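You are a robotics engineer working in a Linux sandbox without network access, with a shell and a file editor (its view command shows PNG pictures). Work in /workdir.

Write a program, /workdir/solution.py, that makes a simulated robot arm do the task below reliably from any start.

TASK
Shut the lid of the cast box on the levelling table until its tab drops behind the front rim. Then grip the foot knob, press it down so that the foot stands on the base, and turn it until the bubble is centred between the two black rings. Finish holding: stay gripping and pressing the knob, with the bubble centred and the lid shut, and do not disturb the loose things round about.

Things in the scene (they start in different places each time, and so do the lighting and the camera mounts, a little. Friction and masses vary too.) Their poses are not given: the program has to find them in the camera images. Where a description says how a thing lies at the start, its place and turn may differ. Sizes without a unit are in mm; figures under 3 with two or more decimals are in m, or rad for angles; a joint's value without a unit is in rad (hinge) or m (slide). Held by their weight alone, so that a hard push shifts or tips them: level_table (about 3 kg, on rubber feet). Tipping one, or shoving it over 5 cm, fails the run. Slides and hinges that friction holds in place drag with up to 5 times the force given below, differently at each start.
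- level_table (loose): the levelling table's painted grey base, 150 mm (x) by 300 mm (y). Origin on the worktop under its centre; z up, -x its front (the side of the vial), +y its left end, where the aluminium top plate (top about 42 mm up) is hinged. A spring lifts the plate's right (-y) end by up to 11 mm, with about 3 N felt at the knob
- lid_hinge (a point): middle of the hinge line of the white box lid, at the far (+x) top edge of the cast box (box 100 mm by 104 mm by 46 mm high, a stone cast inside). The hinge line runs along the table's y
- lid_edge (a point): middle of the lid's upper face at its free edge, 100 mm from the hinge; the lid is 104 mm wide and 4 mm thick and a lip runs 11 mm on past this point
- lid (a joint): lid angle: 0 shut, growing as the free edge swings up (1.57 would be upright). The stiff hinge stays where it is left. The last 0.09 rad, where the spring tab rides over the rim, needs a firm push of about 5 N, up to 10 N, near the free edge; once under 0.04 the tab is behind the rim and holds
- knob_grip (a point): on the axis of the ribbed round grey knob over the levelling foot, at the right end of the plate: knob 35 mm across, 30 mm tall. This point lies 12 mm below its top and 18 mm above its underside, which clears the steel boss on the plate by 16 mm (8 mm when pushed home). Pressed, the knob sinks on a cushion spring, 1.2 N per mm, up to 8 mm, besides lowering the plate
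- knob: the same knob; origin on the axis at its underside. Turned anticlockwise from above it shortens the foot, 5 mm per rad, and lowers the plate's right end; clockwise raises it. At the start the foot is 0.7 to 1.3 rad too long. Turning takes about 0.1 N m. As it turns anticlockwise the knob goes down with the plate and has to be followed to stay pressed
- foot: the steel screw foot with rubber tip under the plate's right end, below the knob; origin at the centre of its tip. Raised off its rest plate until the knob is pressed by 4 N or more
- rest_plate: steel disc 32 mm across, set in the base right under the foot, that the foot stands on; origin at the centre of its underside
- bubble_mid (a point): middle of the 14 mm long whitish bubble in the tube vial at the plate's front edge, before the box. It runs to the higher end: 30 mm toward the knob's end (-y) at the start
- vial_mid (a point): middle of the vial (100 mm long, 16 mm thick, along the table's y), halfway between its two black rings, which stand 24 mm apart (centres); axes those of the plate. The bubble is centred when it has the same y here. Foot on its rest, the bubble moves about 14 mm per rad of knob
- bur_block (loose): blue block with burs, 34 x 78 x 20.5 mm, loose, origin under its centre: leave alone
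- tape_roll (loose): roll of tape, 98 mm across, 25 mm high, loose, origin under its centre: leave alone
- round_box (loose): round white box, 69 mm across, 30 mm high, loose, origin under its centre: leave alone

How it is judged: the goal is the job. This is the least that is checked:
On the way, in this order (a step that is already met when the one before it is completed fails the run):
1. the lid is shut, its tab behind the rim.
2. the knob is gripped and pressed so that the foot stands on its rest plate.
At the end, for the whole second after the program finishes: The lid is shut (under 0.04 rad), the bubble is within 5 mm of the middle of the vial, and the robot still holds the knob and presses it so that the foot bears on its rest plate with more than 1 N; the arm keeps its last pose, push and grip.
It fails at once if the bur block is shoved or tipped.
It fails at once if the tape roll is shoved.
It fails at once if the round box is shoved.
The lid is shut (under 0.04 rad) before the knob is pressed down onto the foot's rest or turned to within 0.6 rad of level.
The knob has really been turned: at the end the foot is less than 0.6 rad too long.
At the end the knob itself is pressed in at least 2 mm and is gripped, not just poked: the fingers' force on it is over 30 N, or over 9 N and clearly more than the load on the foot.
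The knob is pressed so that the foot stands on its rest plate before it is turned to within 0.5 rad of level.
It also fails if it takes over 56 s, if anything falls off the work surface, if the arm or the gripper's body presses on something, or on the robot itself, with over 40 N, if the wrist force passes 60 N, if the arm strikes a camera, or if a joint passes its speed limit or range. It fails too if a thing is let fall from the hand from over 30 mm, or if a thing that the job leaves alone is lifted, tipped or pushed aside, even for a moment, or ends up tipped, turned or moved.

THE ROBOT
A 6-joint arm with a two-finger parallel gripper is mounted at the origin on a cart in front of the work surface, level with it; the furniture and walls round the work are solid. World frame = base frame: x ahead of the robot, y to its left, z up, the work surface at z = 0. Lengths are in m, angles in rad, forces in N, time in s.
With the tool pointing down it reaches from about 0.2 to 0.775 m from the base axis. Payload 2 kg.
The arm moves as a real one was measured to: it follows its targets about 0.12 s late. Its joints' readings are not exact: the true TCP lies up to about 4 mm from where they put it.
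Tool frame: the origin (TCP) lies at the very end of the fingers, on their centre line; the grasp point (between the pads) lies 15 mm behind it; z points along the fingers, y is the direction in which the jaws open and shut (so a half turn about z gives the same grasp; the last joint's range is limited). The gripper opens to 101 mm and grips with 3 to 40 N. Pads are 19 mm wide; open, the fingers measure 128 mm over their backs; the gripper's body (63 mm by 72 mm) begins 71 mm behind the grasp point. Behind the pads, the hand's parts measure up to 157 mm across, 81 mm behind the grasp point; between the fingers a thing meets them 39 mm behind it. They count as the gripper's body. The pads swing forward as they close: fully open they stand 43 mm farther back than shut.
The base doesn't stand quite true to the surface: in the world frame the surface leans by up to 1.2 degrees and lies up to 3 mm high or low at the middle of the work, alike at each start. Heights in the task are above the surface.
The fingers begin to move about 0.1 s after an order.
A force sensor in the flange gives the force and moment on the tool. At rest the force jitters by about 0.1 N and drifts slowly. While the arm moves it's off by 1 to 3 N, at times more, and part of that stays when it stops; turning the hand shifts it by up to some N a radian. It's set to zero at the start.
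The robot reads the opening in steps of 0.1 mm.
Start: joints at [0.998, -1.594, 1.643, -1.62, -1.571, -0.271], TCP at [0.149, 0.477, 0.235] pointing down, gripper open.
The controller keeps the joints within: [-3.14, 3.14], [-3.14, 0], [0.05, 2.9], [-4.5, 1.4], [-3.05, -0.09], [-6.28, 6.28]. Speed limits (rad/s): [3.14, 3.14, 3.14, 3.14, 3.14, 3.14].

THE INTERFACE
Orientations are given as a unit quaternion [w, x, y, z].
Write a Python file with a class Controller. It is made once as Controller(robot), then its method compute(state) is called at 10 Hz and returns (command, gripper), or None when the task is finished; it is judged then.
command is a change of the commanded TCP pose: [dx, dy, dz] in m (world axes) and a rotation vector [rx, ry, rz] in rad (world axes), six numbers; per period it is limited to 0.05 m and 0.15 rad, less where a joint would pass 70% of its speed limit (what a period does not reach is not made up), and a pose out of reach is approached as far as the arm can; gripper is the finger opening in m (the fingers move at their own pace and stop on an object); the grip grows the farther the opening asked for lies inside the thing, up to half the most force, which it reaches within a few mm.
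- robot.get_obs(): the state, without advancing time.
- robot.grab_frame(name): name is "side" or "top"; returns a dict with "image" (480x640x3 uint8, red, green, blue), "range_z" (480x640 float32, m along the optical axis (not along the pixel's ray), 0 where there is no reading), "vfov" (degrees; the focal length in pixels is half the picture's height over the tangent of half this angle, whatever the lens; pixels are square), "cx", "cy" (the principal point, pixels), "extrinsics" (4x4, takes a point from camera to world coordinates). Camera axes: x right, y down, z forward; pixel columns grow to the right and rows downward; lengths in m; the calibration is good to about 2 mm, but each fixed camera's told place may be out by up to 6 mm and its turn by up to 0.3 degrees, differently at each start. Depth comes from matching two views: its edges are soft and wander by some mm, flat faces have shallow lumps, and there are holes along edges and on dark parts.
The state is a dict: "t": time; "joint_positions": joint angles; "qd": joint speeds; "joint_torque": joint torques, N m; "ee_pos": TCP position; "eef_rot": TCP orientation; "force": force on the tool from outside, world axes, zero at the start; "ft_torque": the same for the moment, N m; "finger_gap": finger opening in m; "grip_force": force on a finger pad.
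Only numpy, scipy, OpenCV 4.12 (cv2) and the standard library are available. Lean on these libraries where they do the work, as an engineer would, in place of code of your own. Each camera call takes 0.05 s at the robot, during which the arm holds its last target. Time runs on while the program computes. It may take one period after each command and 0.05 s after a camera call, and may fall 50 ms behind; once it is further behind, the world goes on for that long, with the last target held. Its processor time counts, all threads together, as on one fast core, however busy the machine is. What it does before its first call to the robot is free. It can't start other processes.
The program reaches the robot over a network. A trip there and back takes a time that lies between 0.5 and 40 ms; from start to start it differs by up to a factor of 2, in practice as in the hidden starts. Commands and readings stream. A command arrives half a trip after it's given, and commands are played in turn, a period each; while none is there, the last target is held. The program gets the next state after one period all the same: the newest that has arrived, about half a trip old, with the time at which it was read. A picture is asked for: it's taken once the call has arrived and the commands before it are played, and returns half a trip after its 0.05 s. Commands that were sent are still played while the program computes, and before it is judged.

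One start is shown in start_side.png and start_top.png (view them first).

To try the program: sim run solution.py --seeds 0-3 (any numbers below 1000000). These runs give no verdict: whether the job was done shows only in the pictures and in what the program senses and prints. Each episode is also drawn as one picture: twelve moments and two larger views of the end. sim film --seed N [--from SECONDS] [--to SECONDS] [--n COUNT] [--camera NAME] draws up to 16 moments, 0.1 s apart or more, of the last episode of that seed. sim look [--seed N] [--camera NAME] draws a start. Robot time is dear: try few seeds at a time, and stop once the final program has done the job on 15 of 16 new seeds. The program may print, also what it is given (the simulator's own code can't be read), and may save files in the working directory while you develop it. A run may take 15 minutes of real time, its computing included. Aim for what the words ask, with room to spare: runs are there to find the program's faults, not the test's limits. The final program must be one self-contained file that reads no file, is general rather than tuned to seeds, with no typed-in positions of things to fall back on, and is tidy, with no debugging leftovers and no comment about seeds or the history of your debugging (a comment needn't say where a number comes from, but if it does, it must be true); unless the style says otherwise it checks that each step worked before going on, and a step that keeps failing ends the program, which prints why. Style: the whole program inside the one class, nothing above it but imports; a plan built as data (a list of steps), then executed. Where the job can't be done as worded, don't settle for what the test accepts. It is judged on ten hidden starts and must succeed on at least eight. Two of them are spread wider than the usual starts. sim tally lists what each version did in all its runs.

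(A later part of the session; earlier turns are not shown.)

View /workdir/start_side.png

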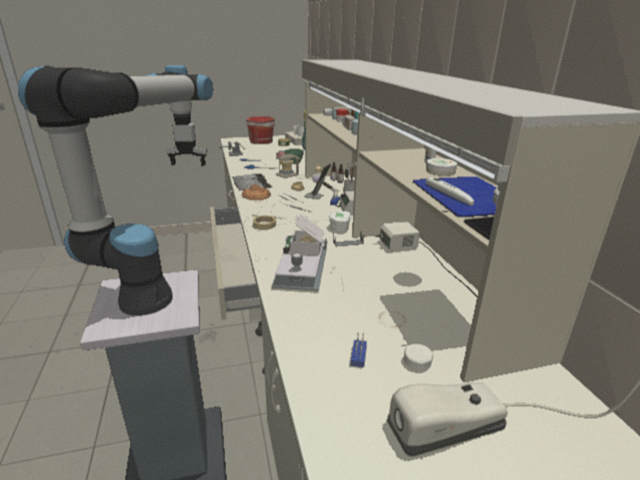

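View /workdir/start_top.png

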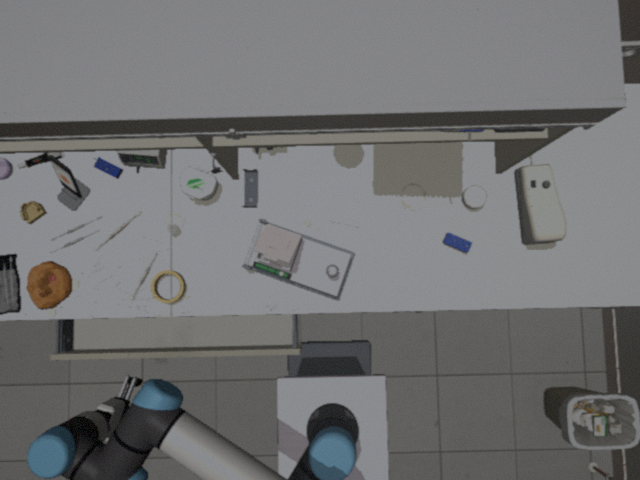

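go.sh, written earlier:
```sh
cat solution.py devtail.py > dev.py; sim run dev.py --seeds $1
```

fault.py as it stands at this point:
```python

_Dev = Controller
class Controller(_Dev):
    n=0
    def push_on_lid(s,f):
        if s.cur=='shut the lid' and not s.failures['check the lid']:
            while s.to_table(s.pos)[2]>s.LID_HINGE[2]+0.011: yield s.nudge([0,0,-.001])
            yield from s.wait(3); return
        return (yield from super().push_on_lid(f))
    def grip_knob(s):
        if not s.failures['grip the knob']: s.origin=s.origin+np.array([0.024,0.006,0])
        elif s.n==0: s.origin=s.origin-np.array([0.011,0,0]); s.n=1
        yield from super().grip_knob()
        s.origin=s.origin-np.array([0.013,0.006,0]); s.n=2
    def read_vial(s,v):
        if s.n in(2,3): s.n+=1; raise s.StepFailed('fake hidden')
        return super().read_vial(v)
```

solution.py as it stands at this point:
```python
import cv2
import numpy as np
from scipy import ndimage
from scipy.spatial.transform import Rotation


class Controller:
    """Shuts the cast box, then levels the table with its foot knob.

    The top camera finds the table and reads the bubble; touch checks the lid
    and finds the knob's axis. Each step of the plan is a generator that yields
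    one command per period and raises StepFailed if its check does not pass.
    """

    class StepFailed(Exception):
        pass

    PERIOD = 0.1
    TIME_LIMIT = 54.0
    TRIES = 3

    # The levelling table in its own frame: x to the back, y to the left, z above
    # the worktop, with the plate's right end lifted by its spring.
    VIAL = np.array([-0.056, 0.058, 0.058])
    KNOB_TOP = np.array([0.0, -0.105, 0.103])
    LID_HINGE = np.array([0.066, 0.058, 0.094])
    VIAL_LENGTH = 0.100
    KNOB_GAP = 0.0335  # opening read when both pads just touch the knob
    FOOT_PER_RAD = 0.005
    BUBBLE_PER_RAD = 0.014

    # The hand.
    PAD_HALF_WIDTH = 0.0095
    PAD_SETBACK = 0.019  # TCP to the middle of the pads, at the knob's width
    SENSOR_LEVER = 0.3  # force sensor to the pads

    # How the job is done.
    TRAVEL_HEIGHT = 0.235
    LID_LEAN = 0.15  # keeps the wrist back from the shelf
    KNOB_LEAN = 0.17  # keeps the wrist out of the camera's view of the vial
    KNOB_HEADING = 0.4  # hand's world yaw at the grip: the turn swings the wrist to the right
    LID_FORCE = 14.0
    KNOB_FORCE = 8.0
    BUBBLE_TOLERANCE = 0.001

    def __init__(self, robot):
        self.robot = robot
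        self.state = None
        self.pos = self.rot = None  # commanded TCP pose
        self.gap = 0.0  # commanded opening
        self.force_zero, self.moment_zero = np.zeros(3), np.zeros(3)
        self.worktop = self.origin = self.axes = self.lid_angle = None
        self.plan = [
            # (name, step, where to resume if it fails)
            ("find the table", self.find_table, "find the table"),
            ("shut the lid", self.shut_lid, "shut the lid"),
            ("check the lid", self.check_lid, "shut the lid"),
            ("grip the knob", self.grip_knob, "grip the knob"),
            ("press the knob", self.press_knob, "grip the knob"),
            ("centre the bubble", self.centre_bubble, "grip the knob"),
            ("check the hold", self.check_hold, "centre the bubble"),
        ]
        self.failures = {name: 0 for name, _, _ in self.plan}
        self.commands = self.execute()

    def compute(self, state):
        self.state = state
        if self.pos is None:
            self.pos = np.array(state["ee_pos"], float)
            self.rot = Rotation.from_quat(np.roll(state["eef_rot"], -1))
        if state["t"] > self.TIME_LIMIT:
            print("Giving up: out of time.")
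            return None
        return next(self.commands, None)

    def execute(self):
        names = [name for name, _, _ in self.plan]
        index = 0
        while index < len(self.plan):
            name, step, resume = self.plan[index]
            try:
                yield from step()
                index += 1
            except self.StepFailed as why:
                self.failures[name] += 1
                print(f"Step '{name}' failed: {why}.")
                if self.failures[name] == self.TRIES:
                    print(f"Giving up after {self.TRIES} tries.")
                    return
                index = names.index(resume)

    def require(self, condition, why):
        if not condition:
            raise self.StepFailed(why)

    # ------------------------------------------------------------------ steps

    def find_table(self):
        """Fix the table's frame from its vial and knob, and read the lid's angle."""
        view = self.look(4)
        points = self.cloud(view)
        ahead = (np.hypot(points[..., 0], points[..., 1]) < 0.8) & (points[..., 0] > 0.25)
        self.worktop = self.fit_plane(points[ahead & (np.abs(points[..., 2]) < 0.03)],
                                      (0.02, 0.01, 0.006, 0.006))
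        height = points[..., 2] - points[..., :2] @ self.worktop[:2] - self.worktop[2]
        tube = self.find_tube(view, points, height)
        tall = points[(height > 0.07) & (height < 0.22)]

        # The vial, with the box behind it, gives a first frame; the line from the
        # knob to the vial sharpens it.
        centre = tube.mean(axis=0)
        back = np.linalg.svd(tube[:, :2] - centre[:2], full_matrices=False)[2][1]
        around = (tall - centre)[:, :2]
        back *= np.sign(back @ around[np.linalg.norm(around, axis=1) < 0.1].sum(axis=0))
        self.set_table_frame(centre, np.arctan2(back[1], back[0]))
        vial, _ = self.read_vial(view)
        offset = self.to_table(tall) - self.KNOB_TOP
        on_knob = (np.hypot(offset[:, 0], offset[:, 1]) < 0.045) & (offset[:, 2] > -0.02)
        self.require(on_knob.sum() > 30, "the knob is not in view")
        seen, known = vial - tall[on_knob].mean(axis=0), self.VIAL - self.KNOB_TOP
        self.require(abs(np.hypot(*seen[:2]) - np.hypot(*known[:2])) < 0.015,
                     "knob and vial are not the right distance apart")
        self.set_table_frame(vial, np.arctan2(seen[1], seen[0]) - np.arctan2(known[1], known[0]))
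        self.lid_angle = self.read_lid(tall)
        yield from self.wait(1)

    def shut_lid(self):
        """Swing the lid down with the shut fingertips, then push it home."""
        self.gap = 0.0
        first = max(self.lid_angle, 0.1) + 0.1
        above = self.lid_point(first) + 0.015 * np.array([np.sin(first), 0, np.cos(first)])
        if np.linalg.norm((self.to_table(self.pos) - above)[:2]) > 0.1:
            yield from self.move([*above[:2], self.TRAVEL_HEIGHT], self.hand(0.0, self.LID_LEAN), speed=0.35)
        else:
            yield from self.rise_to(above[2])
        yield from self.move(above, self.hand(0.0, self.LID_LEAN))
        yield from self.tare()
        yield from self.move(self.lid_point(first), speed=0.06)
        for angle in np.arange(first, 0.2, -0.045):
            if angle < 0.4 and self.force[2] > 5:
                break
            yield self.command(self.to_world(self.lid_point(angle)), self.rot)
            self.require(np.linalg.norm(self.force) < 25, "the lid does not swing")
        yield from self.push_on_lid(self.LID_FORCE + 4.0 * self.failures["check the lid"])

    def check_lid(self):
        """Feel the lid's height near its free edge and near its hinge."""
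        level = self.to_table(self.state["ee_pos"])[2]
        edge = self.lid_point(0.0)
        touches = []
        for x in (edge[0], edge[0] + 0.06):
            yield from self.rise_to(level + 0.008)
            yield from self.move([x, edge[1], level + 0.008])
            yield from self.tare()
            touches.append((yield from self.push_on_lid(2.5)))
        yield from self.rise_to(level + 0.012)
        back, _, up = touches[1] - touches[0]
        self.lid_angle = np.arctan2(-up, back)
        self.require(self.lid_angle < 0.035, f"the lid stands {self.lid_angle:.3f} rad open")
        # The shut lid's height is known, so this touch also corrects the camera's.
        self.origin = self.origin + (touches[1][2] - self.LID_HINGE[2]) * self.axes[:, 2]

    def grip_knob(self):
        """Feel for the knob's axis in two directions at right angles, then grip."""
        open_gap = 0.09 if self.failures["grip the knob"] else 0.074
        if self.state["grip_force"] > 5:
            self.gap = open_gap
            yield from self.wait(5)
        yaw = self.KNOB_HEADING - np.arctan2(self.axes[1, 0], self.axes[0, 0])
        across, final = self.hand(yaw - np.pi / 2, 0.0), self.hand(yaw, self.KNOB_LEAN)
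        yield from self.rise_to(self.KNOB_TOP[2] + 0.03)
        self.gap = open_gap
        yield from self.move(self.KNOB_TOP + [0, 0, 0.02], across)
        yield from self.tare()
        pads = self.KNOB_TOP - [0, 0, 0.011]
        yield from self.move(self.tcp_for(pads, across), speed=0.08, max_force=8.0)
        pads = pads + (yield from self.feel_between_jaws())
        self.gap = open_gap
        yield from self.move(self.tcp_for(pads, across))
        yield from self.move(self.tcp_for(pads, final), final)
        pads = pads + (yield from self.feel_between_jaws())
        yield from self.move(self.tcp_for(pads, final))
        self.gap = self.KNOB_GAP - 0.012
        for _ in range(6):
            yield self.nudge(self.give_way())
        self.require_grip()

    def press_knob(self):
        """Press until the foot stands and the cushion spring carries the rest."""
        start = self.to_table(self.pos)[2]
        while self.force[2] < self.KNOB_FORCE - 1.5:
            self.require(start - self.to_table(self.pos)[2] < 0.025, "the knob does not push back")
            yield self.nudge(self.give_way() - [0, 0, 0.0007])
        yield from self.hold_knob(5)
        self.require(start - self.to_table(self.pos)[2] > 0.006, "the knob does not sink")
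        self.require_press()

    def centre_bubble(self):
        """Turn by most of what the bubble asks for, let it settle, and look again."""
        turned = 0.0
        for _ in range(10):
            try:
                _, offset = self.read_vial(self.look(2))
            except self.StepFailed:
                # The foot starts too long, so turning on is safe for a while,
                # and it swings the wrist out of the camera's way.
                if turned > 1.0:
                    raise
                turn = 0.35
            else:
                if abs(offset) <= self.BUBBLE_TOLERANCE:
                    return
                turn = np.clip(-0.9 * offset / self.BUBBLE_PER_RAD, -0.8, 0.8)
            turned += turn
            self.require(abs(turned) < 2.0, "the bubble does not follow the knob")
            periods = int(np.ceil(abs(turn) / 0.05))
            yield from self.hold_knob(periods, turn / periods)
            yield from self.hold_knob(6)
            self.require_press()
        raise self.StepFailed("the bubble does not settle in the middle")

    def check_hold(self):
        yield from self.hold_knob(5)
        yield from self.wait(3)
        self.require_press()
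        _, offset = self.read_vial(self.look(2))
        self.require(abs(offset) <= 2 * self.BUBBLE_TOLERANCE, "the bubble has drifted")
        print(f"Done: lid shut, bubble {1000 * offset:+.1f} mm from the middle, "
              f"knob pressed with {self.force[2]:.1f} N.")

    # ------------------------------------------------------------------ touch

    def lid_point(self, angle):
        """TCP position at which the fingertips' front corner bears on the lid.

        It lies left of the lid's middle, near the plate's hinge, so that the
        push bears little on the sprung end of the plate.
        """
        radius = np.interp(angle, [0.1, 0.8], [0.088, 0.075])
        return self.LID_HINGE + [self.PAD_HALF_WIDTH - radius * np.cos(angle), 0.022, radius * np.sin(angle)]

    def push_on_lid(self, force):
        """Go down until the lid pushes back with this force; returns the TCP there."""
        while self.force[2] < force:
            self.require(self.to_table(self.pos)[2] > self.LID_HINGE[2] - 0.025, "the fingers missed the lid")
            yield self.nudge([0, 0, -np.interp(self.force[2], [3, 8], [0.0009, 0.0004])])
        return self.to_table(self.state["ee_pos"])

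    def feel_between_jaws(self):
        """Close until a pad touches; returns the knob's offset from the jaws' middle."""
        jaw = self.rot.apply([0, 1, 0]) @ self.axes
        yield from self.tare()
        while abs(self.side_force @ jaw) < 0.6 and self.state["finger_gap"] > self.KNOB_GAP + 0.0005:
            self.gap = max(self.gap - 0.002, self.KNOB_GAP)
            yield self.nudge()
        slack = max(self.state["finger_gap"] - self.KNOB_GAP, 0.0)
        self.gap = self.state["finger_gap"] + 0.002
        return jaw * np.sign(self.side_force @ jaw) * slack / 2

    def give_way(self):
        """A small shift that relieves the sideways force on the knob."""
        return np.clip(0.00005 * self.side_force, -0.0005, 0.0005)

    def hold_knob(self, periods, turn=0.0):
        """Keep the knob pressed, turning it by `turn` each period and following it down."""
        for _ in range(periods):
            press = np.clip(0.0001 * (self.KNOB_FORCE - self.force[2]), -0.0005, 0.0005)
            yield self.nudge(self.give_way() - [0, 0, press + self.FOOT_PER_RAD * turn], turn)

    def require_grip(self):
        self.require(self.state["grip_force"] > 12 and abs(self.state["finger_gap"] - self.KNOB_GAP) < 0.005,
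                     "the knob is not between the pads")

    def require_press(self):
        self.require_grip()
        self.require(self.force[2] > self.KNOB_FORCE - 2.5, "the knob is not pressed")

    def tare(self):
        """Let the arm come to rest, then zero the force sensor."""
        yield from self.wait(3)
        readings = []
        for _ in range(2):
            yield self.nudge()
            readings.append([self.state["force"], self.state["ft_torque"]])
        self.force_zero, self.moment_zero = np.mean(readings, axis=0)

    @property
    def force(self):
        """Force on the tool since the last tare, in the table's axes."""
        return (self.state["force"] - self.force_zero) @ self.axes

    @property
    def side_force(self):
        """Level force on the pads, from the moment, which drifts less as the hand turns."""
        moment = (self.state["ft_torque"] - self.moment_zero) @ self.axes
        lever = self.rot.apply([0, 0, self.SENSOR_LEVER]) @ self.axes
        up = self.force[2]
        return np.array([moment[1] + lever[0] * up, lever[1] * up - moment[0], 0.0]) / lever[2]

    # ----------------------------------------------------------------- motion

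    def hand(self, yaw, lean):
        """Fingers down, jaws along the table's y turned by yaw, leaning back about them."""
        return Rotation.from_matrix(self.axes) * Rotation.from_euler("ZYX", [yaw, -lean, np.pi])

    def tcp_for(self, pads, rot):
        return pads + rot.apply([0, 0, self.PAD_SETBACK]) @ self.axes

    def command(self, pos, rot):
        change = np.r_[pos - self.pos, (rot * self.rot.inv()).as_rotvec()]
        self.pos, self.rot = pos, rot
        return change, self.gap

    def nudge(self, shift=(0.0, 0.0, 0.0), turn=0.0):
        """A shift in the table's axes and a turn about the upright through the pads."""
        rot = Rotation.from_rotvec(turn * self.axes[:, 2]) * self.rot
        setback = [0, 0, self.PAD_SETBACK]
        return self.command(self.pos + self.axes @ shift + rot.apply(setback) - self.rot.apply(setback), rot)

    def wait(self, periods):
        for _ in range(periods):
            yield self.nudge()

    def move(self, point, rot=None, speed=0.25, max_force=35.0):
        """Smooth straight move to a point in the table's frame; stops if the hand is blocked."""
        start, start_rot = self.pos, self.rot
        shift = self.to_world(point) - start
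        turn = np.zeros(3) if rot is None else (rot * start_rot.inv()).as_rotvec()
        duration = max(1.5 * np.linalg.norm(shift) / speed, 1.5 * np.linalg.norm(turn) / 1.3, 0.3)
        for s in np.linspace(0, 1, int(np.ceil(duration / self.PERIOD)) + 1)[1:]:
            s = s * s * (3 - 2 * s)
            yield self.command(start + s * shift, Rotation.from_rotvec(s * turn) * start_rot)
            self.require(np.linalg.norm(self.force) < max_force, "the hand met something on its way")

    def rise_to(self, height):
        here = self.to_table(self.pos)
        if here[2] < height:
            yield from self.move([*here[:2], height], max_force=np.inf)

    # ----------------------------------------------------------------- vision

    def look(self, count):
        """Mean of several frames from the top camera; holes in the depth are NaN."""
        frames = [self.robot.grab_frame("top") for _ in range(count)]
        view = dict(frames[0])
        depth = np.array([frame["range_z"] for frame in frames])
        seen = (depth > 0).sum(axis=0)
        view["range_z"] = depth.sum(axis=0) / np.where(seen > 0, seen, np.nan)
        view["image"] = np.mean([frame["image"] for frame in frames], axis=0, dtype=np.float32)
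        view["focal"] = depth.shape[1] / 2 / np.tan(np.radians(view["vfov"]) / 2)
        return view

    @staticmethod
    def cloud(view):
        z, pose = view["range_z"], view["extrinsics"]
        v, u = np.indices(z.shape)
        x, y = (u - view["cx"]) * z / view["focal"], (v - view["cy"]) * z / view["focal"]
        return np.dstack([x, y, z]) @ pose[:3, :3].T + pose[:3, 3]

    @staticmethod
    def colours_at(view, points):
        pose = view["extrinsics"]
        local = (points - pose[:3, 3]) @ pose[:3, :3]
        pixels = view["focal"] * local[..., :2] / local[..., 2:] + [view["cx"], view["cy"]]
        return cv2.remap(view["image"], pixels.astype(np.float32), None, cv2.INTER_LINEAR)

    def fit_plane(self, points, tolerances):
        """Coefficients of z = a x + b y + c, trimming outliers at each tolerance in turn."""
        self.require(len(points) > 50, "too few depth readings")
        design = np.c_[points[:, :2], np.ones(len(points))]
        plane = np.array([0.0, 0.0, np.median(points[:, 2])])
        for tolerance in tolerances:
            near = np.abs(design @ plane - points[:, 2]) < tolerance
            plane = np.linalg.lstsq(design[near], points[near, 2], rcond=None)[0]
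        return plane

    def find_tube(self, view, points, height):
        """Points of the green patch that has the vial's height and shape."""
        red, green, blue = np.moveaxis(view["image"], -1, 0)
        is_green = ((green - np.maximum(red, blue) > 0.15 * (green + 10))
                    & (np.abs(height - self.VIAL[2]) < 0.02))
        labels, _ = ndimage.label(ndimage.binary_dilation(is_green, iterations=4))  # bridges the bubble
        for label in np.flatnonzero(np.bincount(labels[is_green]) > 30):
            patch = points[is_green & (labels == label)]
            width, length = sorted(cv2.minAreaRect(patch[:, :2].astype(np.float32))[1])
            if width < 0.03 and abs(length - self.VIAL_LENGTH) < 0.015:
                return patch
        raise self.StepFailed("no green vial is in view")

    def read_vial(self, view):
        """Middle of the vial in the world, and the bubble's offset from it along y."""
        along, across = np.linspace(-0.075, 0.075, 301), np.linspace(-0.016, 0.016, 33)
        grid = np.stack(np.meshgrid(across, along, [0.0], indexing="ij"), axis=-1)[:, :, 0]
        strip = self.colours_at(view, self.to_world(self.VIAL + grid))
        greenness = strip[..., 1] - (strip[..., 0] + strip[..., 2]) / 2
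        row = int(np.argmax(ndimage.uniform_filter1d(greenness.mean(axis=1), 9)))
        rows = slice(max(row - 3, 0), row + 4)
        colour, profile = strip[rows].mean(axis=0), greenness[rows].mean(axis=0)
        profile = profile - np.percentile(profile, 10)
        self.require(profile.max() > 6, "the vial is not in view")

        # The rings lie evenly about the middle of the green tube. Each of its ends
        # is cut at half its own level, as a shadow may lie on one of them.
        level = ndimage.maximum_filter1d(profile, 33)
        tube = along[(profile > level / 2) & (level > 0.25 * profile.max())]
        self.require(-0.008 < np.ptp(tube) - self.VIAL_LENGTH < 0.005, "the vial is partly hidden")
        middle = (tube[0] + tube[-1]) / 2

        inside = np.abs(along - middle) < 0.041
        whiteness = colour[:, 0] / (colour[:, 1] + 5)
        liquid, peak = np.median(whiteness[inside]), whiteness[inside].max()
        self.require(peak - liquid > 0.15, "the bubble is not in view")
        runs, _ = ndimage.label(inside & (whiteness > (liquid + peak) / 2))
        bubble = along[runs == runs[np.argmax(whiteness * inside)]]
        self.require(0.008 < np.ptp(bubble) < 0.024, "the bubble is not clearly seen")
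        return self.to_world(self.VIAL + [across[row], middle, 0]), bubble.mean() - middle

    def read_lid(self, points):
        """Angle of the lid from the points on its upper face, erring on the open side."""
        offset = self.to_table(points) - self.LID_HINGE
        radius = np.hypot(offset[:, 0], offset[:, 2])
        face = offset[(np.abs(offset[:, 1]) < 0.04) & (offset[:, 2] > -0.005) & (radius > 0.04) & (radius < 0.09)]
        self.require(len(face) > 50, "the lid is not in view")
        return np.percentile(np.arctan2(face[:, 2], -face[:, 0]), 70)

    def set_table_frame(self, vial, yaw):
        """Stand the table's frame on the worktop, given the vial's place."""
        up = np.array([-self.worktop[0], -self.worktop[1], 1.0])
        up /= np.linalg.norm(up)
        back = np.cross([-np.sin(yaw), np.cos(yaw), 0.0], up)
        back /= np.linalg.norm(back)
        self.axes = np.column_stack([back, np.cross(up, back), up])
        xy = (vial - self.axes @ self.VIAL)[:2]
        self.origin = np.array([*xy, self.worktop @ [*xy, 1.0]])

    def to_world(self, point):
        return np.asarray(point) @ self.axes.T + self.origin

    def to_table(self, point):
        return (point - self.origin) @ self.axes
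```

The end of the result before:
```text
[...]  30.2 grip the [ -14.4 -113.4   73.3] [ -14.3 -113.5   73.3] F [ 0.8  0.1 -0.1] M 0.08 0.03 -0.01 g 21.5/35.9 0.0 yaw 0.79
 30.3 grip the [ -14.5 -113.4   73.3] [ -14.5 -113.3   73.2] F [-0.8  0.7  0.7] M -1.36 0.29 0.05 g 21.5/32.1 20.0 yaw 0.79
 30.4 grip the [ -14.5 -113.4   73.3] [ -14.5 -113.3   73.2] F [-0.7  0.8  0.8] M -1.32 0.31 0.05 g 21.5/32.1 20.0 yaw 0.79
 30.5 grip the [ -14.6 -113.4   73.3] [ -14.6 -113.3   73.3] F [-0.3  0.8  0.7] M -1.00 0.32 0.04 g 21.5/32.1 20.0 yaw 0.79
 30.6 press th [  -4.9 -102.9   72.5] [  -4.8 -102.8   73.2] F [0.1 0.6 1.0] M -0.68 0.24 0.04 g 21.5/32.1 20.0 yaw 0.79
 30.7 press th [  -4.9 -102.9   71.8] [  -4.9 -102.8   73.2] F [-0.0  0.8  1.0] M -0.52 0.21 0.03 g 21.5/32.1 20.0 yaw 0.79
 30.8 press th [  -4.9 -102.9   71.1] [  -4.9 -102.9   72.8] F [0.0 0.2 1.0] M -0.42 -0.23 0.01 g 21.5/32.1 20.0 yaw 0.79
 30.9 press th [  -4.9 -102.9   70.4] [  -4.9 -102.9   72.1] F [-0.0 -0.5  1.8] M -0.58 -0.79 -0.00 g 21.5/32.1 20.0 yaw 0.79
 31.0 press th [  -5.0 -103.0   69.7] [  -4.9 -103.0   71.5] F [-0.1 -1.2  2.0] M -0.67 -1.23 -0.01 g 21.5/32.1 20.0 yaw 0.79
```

```bash
cd /workdir; python - <<'E'
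s=open('solution.py').read()
a='''        yield from self.tare()
        while abs(self.side_force @ jaw)'''
assert a in s
s=s.replace(a,'''        yield from self.tare()
        self.require(self.state["grip_force"] < 0.3, "a finger has landed on the knob")
        while abs(self.side_force @ jaw)''')
open('solution.py','w').write(s)
E
sed -i 's/^        elif s.n==0.*//; s/np.array(\[0.013,0.006,0\])/np.array([0.024,0.006,0])/' fault.py
cat solution.py devtail.py fault.py > devf.py; sim run devf.py --seeds 0; sh go.sh 100-103
```

```text
seed 0: ran (43.09 s)
  peaks (forces smoothed over 0.04 s; joint_speed as a share of its limit): {'wrist_N': 24.79, 'joint_speed': 0.41}
  printed:
    Step 'check the lid' failed: the lid stands 0.091 rad open.
    Step 'grip the knob' failed: a finger has landed on the knob.
    Done: lid shut, bubble -0.2 mm from the middle, knob pressed with 7.9 N.
    b-30.5 | lid0 0.76 | lid -0.001 dz -0.1 | grip @34s [ -1.1  -0.2 -11. ] | press@36s [ -1.9  -1.3 -23.2] | b-3.7 | b0.3 | b-0.2 | 
    turn 0.94 Fz range [7.  8.5] side [ 0.  0. -0.] grip 19.7
    TAG 24211626 t 41.625 origin [0.584 0.014 0.002] yaw -22.0
seed 0 drawn, picture: /workdir/pics/film_12_0.png
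1 run
seed 100: ran (30.7 s)
  peaks (forces smoothed over 0.04 s; joint_speed as a share of its limit): {'wrist_N': 20.16, 'joint_speed': 0.41}
  printed:
    Done: lid shut, bubble +0.5 mm from the middle, knob pressed with 8.2 N.
    b-30.3 | lid0 0.94 | lid -0.001 dz 8.0 | grip @22s [ -0.3   9.1 -11. ] | press@25s [ -1.4   8.2 -24.5] | b-12.3 | b-2.0 | b0.3 | b0.5 | 
    turn 0.92 Fz range [7.7 9.6] side [-0.  0. -0.] grip 20.8
    TAG 24255528 t 29.2417 origin [0.542 0.024 0.003] yaw -22.0
seed 101: ran (31.64 s)
  peaks (forces smoothed over 0.04 s; joint_speed as a share of its limit): {'wrist_N': 23.99, 'joint_speed': 0.41}
  printed:
    Done: lid shut, bubble -0.2 mm from the middle, knob pressed with 8.1 N.
    b-30.0 | lid0 0.92 | lid 0.001 dz 9.0 | grip @23s [  0.    0.4 -11. ] | press@26s [ -0.9  -0.2 -23.9] | b-13.5 | b-2.7 | b-0.2 | b-0.2 | 
    turn 0.98 Fz range [7.4 9.3] side [ 0.  -0.1 -0. ] grip 17.7
    TAG 24254705 t 30.175 origin [0.516 0.088 0.004] yaw 4.0
seed 102: ran (31.08 s)
  peaks (forces smoothed over 0.04 s; joint_speed as a share of its limit): {'wrist_N': 21.11, 'joint_speed': 0.41}
  printed:
    Done: lid shut, bubble -1.0 mm from the middle, knob pressed with 7.7 N.
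    b-30.0 | lid0 0.86 | lid 0.010 dz -2.5 | grip @24s [ -2.4  -2.8 -11. ] | press@26s [ -3.2  -3.9 -24.7] | b-11.0 | b-1.0 | b-1.0 | 
    turn 0.71 Fz range [7.  8.6] side [ 0.   0.1 -0. ] grip 16.8
    TAG 24251353 t 29.6333 origin [0.502 0.07  0.003] yaw -10.0
seed 103: ran (31.7 s)
  peaks (forces smoothed over 0.04 s; joint_speed as a share of its limit): {'wrist_N': 21.33, 'joint_speed': 0.41}
  printed:
    Done: lid shut, bubble +0.5 mm from the middle, knob pressed with 8.1 N.
    b-29.8 | lid0 1.01 | lid 0.011 dz 2.9 | grip @24s [ -2.3 -10.3 -11. ] | press@26s [ -2.9 -11.  -24.5] | b-11.0 | b-2.0 | b0.0 | b0.5 | 
    turn 0.84 Fz range [6.7 8.7] side [ 0. -0. -0.] grip 16.8
    TAG 24255128 t 30.2417 origin [ 0.536 -0.052  0.001] yaw 17.0
seed 100 drawn, picture: /workdir/pics/film_16_100.png
seed 101 drawn, picture: /workdir/pics/film_16_101.png
seed 102 drawn, picture: /workdir/pics/film_16_102.png
seed 103 drawn, picture: /workdir/pics/film_16_103.png
4 run
```

```bash
cd /workdir; sim run solution.py --seeds 104-109 | grep -v printed:; sim run solution.py --seeds 110-115 | grep -v printed:
```

```text
seed 104: ran (30.54 s)
  peaks (forces smoothed over 0.04 s; joint_speed as a share of its limit): {'wrist_N': 19.88, 'joint_speed': 0.41}
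    Done: lid shut, bubble +0.0 mm from the middle, knob pressed with 8.1 N.
seed 105: ran (30.89 s)
  peaks (forces smoothed over 0.04 s; joint_speed as a share of its limit): {'wrist_N': 20.08, 'joint_speed': 0.41}
    Done: lid shut, bubble +0.0 mm from the middle, knob pressed with 7.8 N.
seed 106: ran (31.34 s)
  peaks (forces smoothed over 0.04 s; joint_speed as a share of its limit): {'wrist_N': 20.2, 'joint_speed': 0.41}
    Done: lid shut, bubble +0.3 mm from the middle, knob pressed with 8.2 N.
seed 107: ran (30.11 s)
  peaks (forces smoothed over 0.04 s; joint_speed as a share of its limit): {'wrist_N': 22.32, 'joint_speed': 0.41}
    Done: lid shut, bubble +0.3 mm from the middle, knob pressed with 7.8 N.
seed 108: ran (30.75 s)
  peaks (forces smoothed over 0.04 s; joint_speed as a share of its limit): {'wrist_N': 22.2, 'joint_speed': 0.41}
    Done: lid shut, bubble -0.7 mm from the middle, knob pressed with 7.9 N.
seed 109: ran (29.42 s)
  peaks (forces smoothed over 0.04 s; joint_speed as a share of its limit): {'wrist_N': 21.89, 'joint_speed': 0.4}
    Done: lid shut, bubble +0.3 mm from the middle, knob pressed with 7.9 N.
seed 104 drawn, picture: /workdir/pics/film_22_104.png
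seed 105 drawn, picture: /workdir/pics/film_22_105.png
seed 106 drawn, picture: /workdir/pics/film_22_106.png
seed 107 drawn, picture: /workdir/pics/film_22_107.png
seed 108 drawn, picture: /workdir/pics/film_22_108.png
seed 109 drawn, picture: /workdir/pics/film_22_109.png
6 run
seed 110: ran (30.68 s)
  peaks (forces smoothed over 0.04 s; joint_speed as a share of its limit): {'wrist_N': 20.99, 'joint_speed': 0.41}
    Done: lid shut, bubble -0.5 mm from the middle, knob pressed with 8.2 N.
seed 111: ran (31.99 s)
  peaks (forces smoothed over 0.04 s; joint_speed as a share of its limit): {'wrist_N': 18.47, 'joint_speed': 0.41}
    Done: lid shut, bubble +0.0 mm from the middle, knob pressed with 8.0 N.
seed 112: ran (32.7 s)
  peaks (forces smoothed over 0.04 s; joint_speed as a share of its limit): {'wrist_N': 18.93, 'joint_speed': 0.41}
    Done: lid shut, bubble +0.0 mm from the middle, knob pressed with 8.3 N.
seed 113: ran (31.66 s)
  peaks (forces smoothed over 0.04 s; joint_speed as a share of its limit): {'wrist_N': 23.79, 'joint_speed': 0.41}
    Done: lid shut, bubble +0.5 mm from the middle, knob pressed with 7.8 N.
seed 114: ran (32.3 s)
  peaks (forces smoothed over 0.04 s; joint_speed as a share of its limit): {'wrist_N': 21.17, 'joint_speed': 0.41}
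    Done: lid shut, bubble -0.2 mm from the middle, knob pressed with 8.1 N.
seed 115: ran (31.75 s)
  peaks (forces smoothed over 0.04 s; joint_speed as a share of its limit): {'wrist_N': 22.68, 'joint_speed': 0.4}
    Done: lid shut, bubble +0.0 mm from the middle, knob pressed with 8.0 N.
seed 110 drawn, picture: /workdir/pics/film_28_110.png
seed 111 drawn, picture: /workdir/pics/film_28_111.png
seed 112 drawn, picture: /workdir/pics/film_28_112.png
seed 113 drawn, picture: /workdir/pics/film_28_113.png
seed 114 drawn, picture: /workdir/pics/film_28_114.png
seed 115 drawn, picture: /workdir/pics/film_28_115.png
6 run
```

```bash
cd /workdir; python - <<'E'
import cv2,glob,numpy as np
T=[];S=[]
for s in range(100,116):
    im=cv2.imread(glob.glob('pics/film_*_%d.png'%s)[0]); top=im[675:,:600]
    g=top[...,1].astype(int)-top[...,[0,2]].max(-1); g[:195]=0; g[290:]=0; g[:,:205]=0; g[:,400:]=0
    v,u=np.median(np.argwhere(g>35),0).astype(int)
    a=cv2.resize(top[v-45:v+20,u-35:u+45],(440,358),interpolation=cv2.INTER_CUBIC); cv2.putText(a,str(s),(5,25),0,.8,(0,0,255),2); T.append(a)
    a=cv2.resize(im[675+160:675+375,600+210:600+430],(440,430),interpolation=cv2.INTER_CUBIC); cv2.putText(a,str(s),(5,25),0,.8,(0,0,255),2); S.append(a)
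for n,L in(('a',T),('b',S)): cv2.imwrite(n+'.png',np.vstack([np.hstack(L[i:i+4]) for i in range(0,16,4)]))
E
sim tally; sed -n 1,215p solution.py
```

View /workdir/a.png

View /workdir/b.png

```text
version 1, cap.py: 6 runs, on seeds 0-5; peak wrist force 0 N, highest fall 0 mm, largest shift of a thing to be left alone 0 mm
version 2, dev.py: 1 runs, on seeds 0; peak wrist force 27 N, highest fall 0 mm, largest shift of a thing to be left alone 0 mm
version 3, dev.py: 3 runs, on seeds 1-3; peak wrist force 22 N, highest fall 0 mm, largest shift of a thing to be left alone 0 mm
version 4, devf.py: 1 runs, on seeds 0; peak wrist force 25 N, highest fall 0 mm, largest shift of a thing to be left alone 0 mm
version 5, devf.py: 1 runs, on seeds 0; peak wrist force 25 N, highest fall 0 mm, largest shift of a thing to be left alone 0 mm
version 6, dev.py: 4 runs, on seeds 100-103; peak wrist force 24 N, highest fall 0 mm, largest shift of a thing to be left alone 0 mm
version 7, solution.py as it stands: 12 runs, on seeds 104-115; peak wrist force 24 N, highest fall 0 mm, largest shift of a thing to be left alone 0 mm
import cv2
import numpy as np
from scipy import ndimage
from scipy.spatial.transform import Rotation


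class Controller:
    """Shuts the cast box, then levels the table with its foot knob.

    The top camera finds the table and reads the bubble; touch checks the lid
    and finds the knob's axis. Each step of the plan is a generator that yields
    one command per period and raises StepFailed if its check does not pass.
    """

    class StepFailed(Exception):
        pass

    PERIOD = 0.1
    TIME_LIMIT = 54.0
    TRIES = 3

    # The levelling table in its own frame: x to the back, y to the left, z above
    # the worktop, with the plate's right end lifted by its spring.
    VIAL = np.array([-0.056, 0.058, 0.058])
    KNOB_TOP = np.array([0.0, -0.105, 0.103])
    LID_HINGE = np.array([0.066, 0.058, 0.094])
    VIAL_LENGTH = 0.100
    KNOB_GAP = 0.0335  # opening read when both pads just touch the knob
    FOOT_PER_RAD = 0.005
    BUBBLE_PER_RAD = 0.014

    # The hand.
    PAD_HALF_WIDTH = 0.0095
    PAD_SETBACK = 0.019  # TCP to the middle of the pads, at the knob's width
    SENSOR_LEVER = 0.3  # force sensor to the pads

    # How the job is done.
    TRAVEL_HEIGHT = 0.235
    LID_LEAN = 0.15  # keeps the wrist back from the shelf
    KNOB_LEAN = 0.17  # keeps the wrist out of the camera's view of the vial
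    KNOB_HEADING = 0.4  # hand's world yaw at the grip: the turn swings the wrist to the right
    LID_FORCE = 14.0
    KNOB_FORCE = 8.0
    BUBBLE_TOLERANCE = 0.001

    def __init__(self, robot):
        self.robot = robot
        self.state = None
        self.pos = self.rot = None  # commanded TCP pose
        self.gap = 0.0  # commanded opening
        self.force_zero, self.moment_zero = np.zeros(3), np.zeros(3)
        self.worktop = self.origin = self.axes = self.lid_angle = None
        self.plan = [
            # (name, step, where to resume if it fails)
            ("find the table", self.find_table, "find the table"),
            ("shut the lid", self.shut_lid, "shut the lid"),
            ("check the lid", self.check_lid, "shut the lid"),
            ("grip the knob", self.grip_knob, "grip the knob"),
            ("press the knob", self.press_knob, "grip the knob"),
            ("centre the bubble", self.centre_bubble, "grip the knob"),
            ("check the hold", self.check_hold, "centre the bubble"),
        ]
        self.failures = {name: 0 for name, _, _ in self.plan}
        self.commands = self.execute()

    def compute(self, state):
        self.state = state
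        if self.pos is None:
            self.pos = np.array(state["ee_pos"], float)
            self.rot = Rotation.from_quat(np.roll(state["eef_rot"], -1))
        if state["t"] > self.TIME_LIMIT:
            print("Giving up: out of time.")
            return None
        return next(self.commands, None)

    def execute(self):
        names = [name for name, _, _ in self.plan]
        index = 0
        while index < len(self.plan):
            name, step, resume = self.plan[index]
            try:
                yield from step()
                index += 1
            except self.StepFailed as why:
                self.failures[name] += 1
                print(f"Step '{name}' failed: {why}.")
                if self.failures[name] == self.TRIES:
                    print(f"Giving up after {self.TRIES} tries.")
                    return
                index = names.index(resume)

    def require(self, condition, why):
        if not condition:
            raise self.StepFailed(why)

    # ------------------------------------------------------------------ steps

    def find_table(self):
        """Fix the table's frame from its vial and knob, and read the lid's angle."""
        view = self.look(4)
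        points = self.cloud(view)
        ahead = (np.hypot(points[..., 0], points[..., 1]) < 0.8) & (points[..., 0] > 0.25)
        self.worktop = self.fit_plane(points[ahead & (np.abs(points[..., 2]) < 0.03)],
                                      (0.02, 0.01, 0.006, 0.006))
        height = points[..., 2] - points[..., :2] @ self.worktop[:2] - self.worktop[2]
        tube = self.find_tube(view, points, height)
        tall = points[(height > 0.07) & (height < 0.22)]

        # The vial, with the box behind it, gives a first frame; the line from the
        # knob to the vial sharpens it.
        centre = tube.mean(axis=0)
        back = np.linalg.svd(tube[:, :2] - centre[:2], full_matrices=False)[2][1]
        around = (tall - centre)[:, :2]
        back *= np.sign(back @ around[np.linalg.norm(around, axis=1) < 0.1].sum(axis=0))
        self.set_table_frame(centre, np.arctan2(back[1], back[0]))
        vial, _ = self.read_vial(view)
        offset = self.to_table(tall) - self.KNOB_TOP
        on_knob = (np.hypot(offset[:, 0], offset[:, 1]) < 0.045) & (offset[:, 2] > -0.02)
        self.require(on_knob.sum() > 30, "the knob is not in view")
        seen, known = vial - tall[on_knob].mean(axis=0), self.VIAL - self.KNOB_TOP
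        self.require(abs(np.hypot(*seen[:2]) - np.hypot(*known[:2])) < 0.015,
                     "knob and vial are not the right distance apart")
        self.set_table_frame(vial, np.arctan2(seen[1], seen[0]) - np.arctan2(known[1], known[0]))
        self.lid_angle = self.read_lid(tall)
        yield from self.wait(1)

    def shut_lid(self):
        """Swing the lid down with the shut fingertips, then push it home."""
        self.gap = 0.0
        first = max(self.lid_angle, 0.1) + 0.1
        above = self.lid_point(first) + 0.015 * np.array([np.sin(first), 0, np.cos(first)])
        if np.linalg.norm((self.to_table(self.pos) - above)[:2]) > 0.1:
            yield from self.move([*above[:2], self.TRAVEL_HEIGHT], self.hand(0.0, self.LID_LEAN), speed=0.35)
        else:
            yield from self.rise_to(above[2])
        yield from self.move(above, self.hand(0.0, self.LID_LEAN))
        yield from self.tare()
        yield from self.move(self.lid_point(first), speed=0.06)
        for angle in np.arange(first, 0.2, -0.045):
            if angle < 0.4 and self.force[2] > 5:
                break
            yield self.command(self.to_world(self.lid_point(angle)), self.rot)
            self.require(np.linalg.norm(self.force) < 25, "the lid does not swing")
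        yield from self.push_on_lid(self.LID_FORCE + 4.0 * self.failures["check the lid"])

    def check_lid(self):
        """Feel the lid's height near its free edge and near its hinge."""
        level = self.to_table(self.state["ee_pos"])[2]
        edge = self.lid_point(0.0)
        touches = []
        for x in (edge[0], edge[0] + 0.06):
            yield from self.rise_to(level + 0.008)
            yield from self.move([x, edge[1], level + 0.008])
            yield from self.tare()
            touches.append((yield from self.push_on_lid(2.5)))
        yield from self.rise_to(level + 0.012)
        back, _, up = touches[1] - touches[0]
        self.lid_angle = np.arctan2(-up, back)
        self.require(self.lid_angle < 0.035, f"the lid stands {self.lid_angle:.3f} rad open")
        # The shut lid's height is known, so this touch also corrects the camera's.
        self.origin = self.origin + (touches[1][2] - self.LID_HINGE[2]) * self.axes[:, 2]

    def grip_knob(self):
        """Feel for the knob's axis in two directions at right angles, then grip."""
        open_gap = 0.09 if self.failures["grip the knob"] else 0.074
        if self.state["grip_force"] > 5:
            self.gap = open_gap
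            yield from self.wait(5)
        yaw = self.KNOB_HEADING - np.arctan2(self.axes[1, 0], self.axes[0, 0])
        across, final = self.hand(yaw - np.pi / 2, 0.0), self.hand(yaw, self.KNOB_LEAN)
        yield from self.rise_to(self.KNOB_TOP[2] + 0.03)
        self.gap = open_gap
        yield from self.move(self.KNOB_TOP + [0, 0, 0.02], across)
        yield from self.tare()
        pads = self.KNOB_TOP - [0, 0, 0.011]
        yield from self.move(self.tcp_for(pads, across), speed=0.08, max_force=8.0)
        pads = pads + (yield from self.feel_between_jaws())
        self.gap = open_gap
        yield from self.move(self.tcp_for(pads, across))
        yield from self.move(self.tcp_for(pads, final), final)
        pads = pads + (yield from self.feel_between_jaws())
        yield from self.move(self.tcp_for(pads, final))
        self.gap = self.KNOB_GAP - 0.012
        for _ in range(6):
            yield self.nudge(self.give_way())
        self.require_grip()

    def press_knob(self):
        """Press until the foot stands and the cushion spring carries the rest."""
        start = self.to_table(self.pos)[2]
        while self.force[2] < self.KNOB_FORCE - 1.5:
            self.require(start - self.to_table(self.pos)[2] < 0.025, "the knob does not push back")
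            yield self.nudge(self.give_way() - [0, 0, 0.0007])
        yield from self.hold_knob(5)
        self.require(start - self.to_table(self.pos)[2] > 0.006, "the knob does not sink")
        self.require_press()

    def centre_bubble(self):
        """Turn by most of what the bubble asks for, let it settle, and look again."""
        turned = 0.0
        for _ in range(10):
            try:
                _, offset = self.read_vial(self.look(2))
            except self.StepFailed:
                # The foot starts too long, so turning on is safe for a while,
                # and it swings the wrist out of the camera's way.
                if turned > 1.0:
                    raise
                turn = 0.35
            else:
                if abs(offset) <= self.BUBBLE_TOLERANCE:
                    return
                turn = np.clip(-0.9 * offset / self.BUBBLE_PER_RAD, -0.8, 0.8)
            turned += turn
            self.require(abs(turned) < 2.0, "the bubble does not follow the knob")
```

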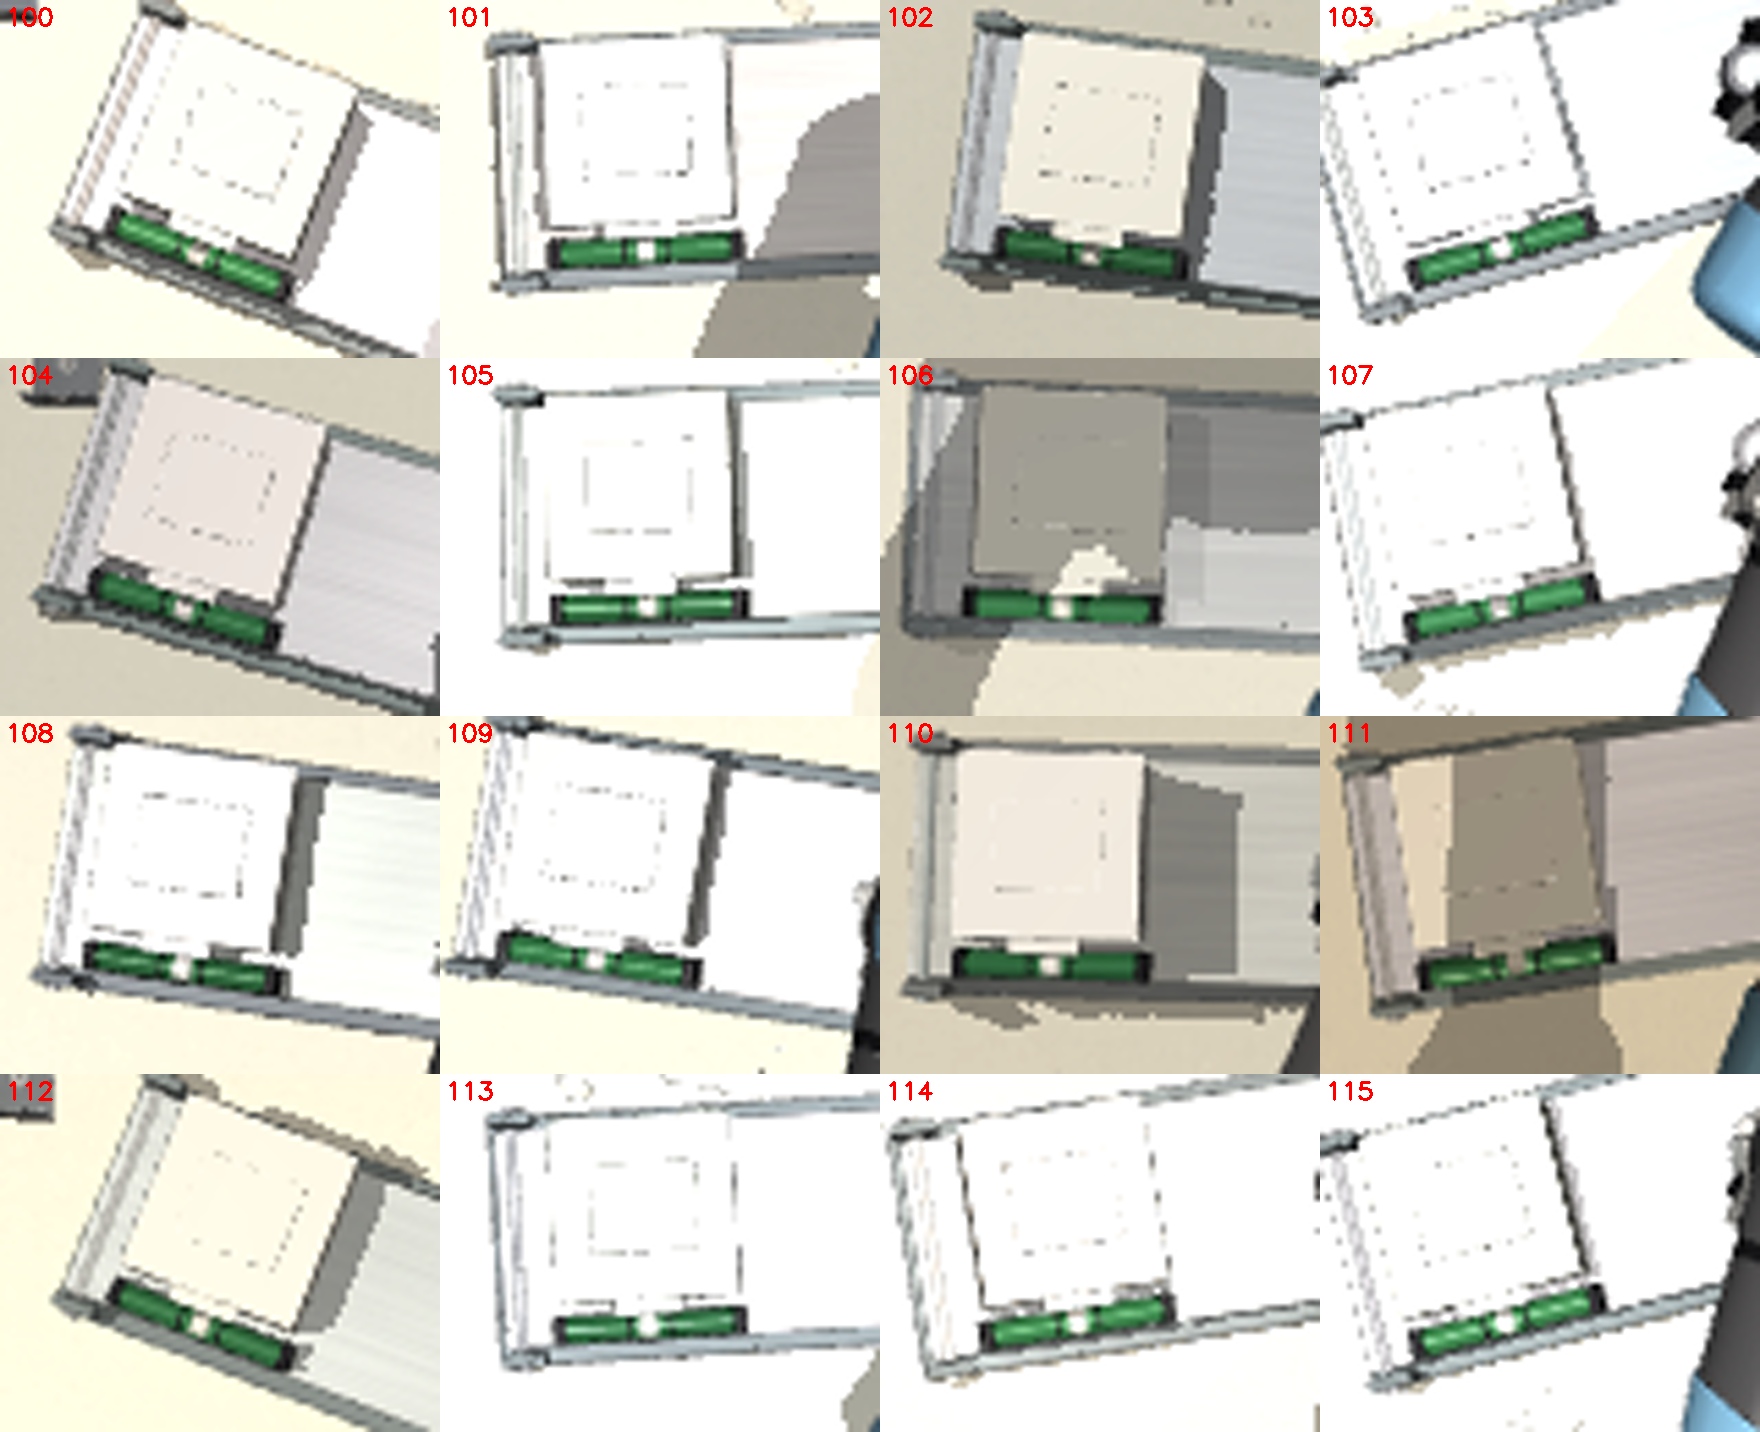

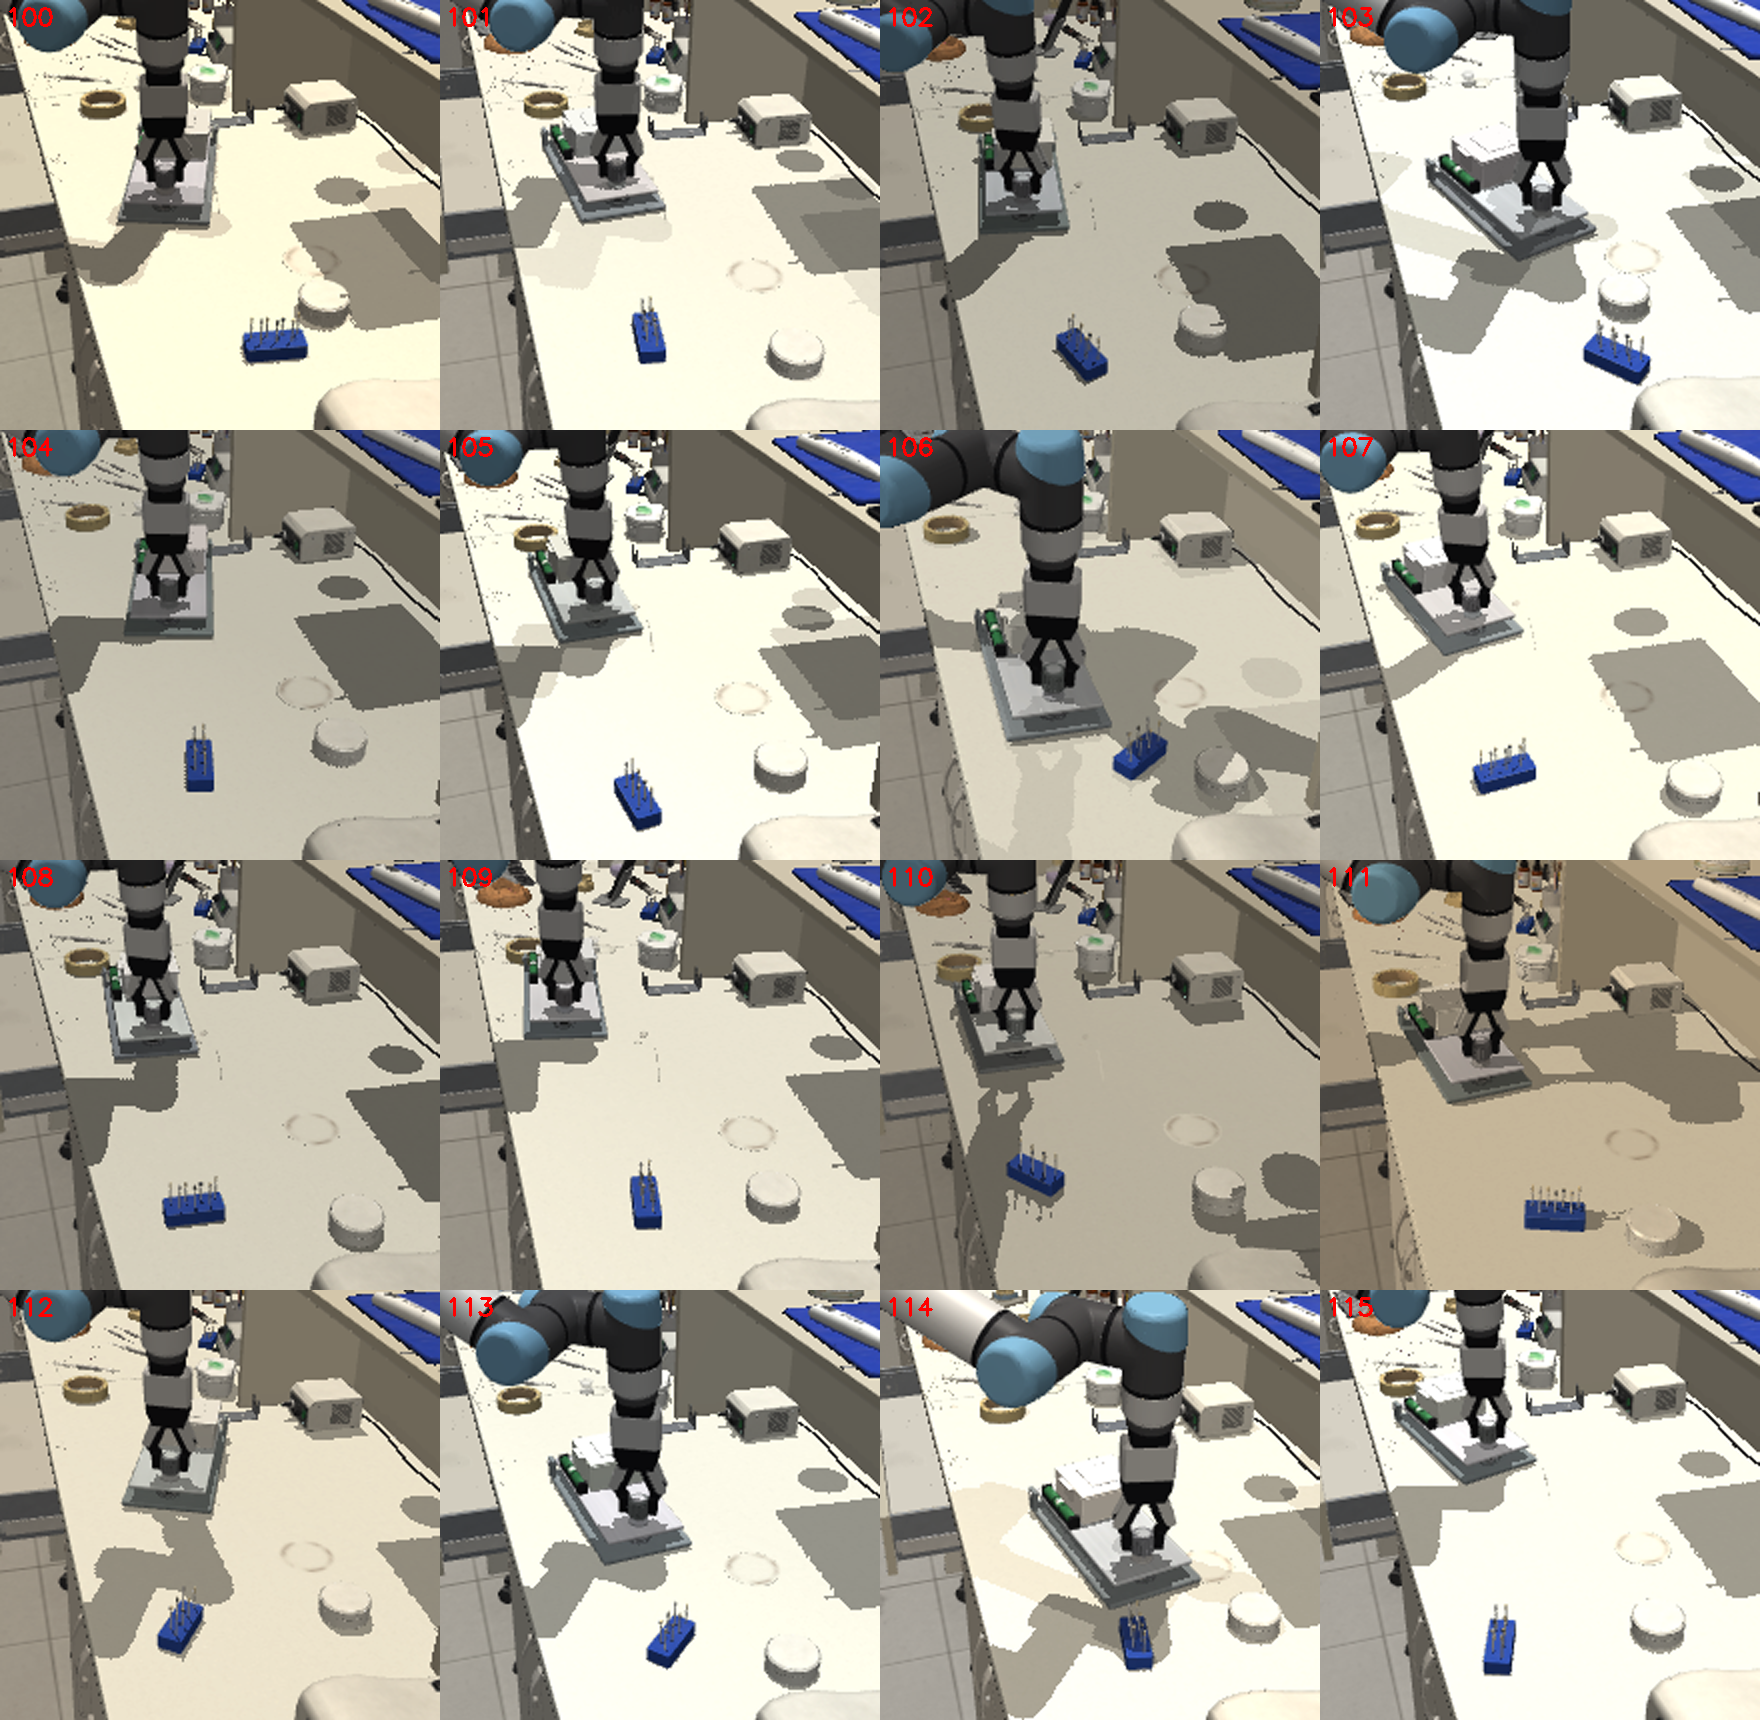

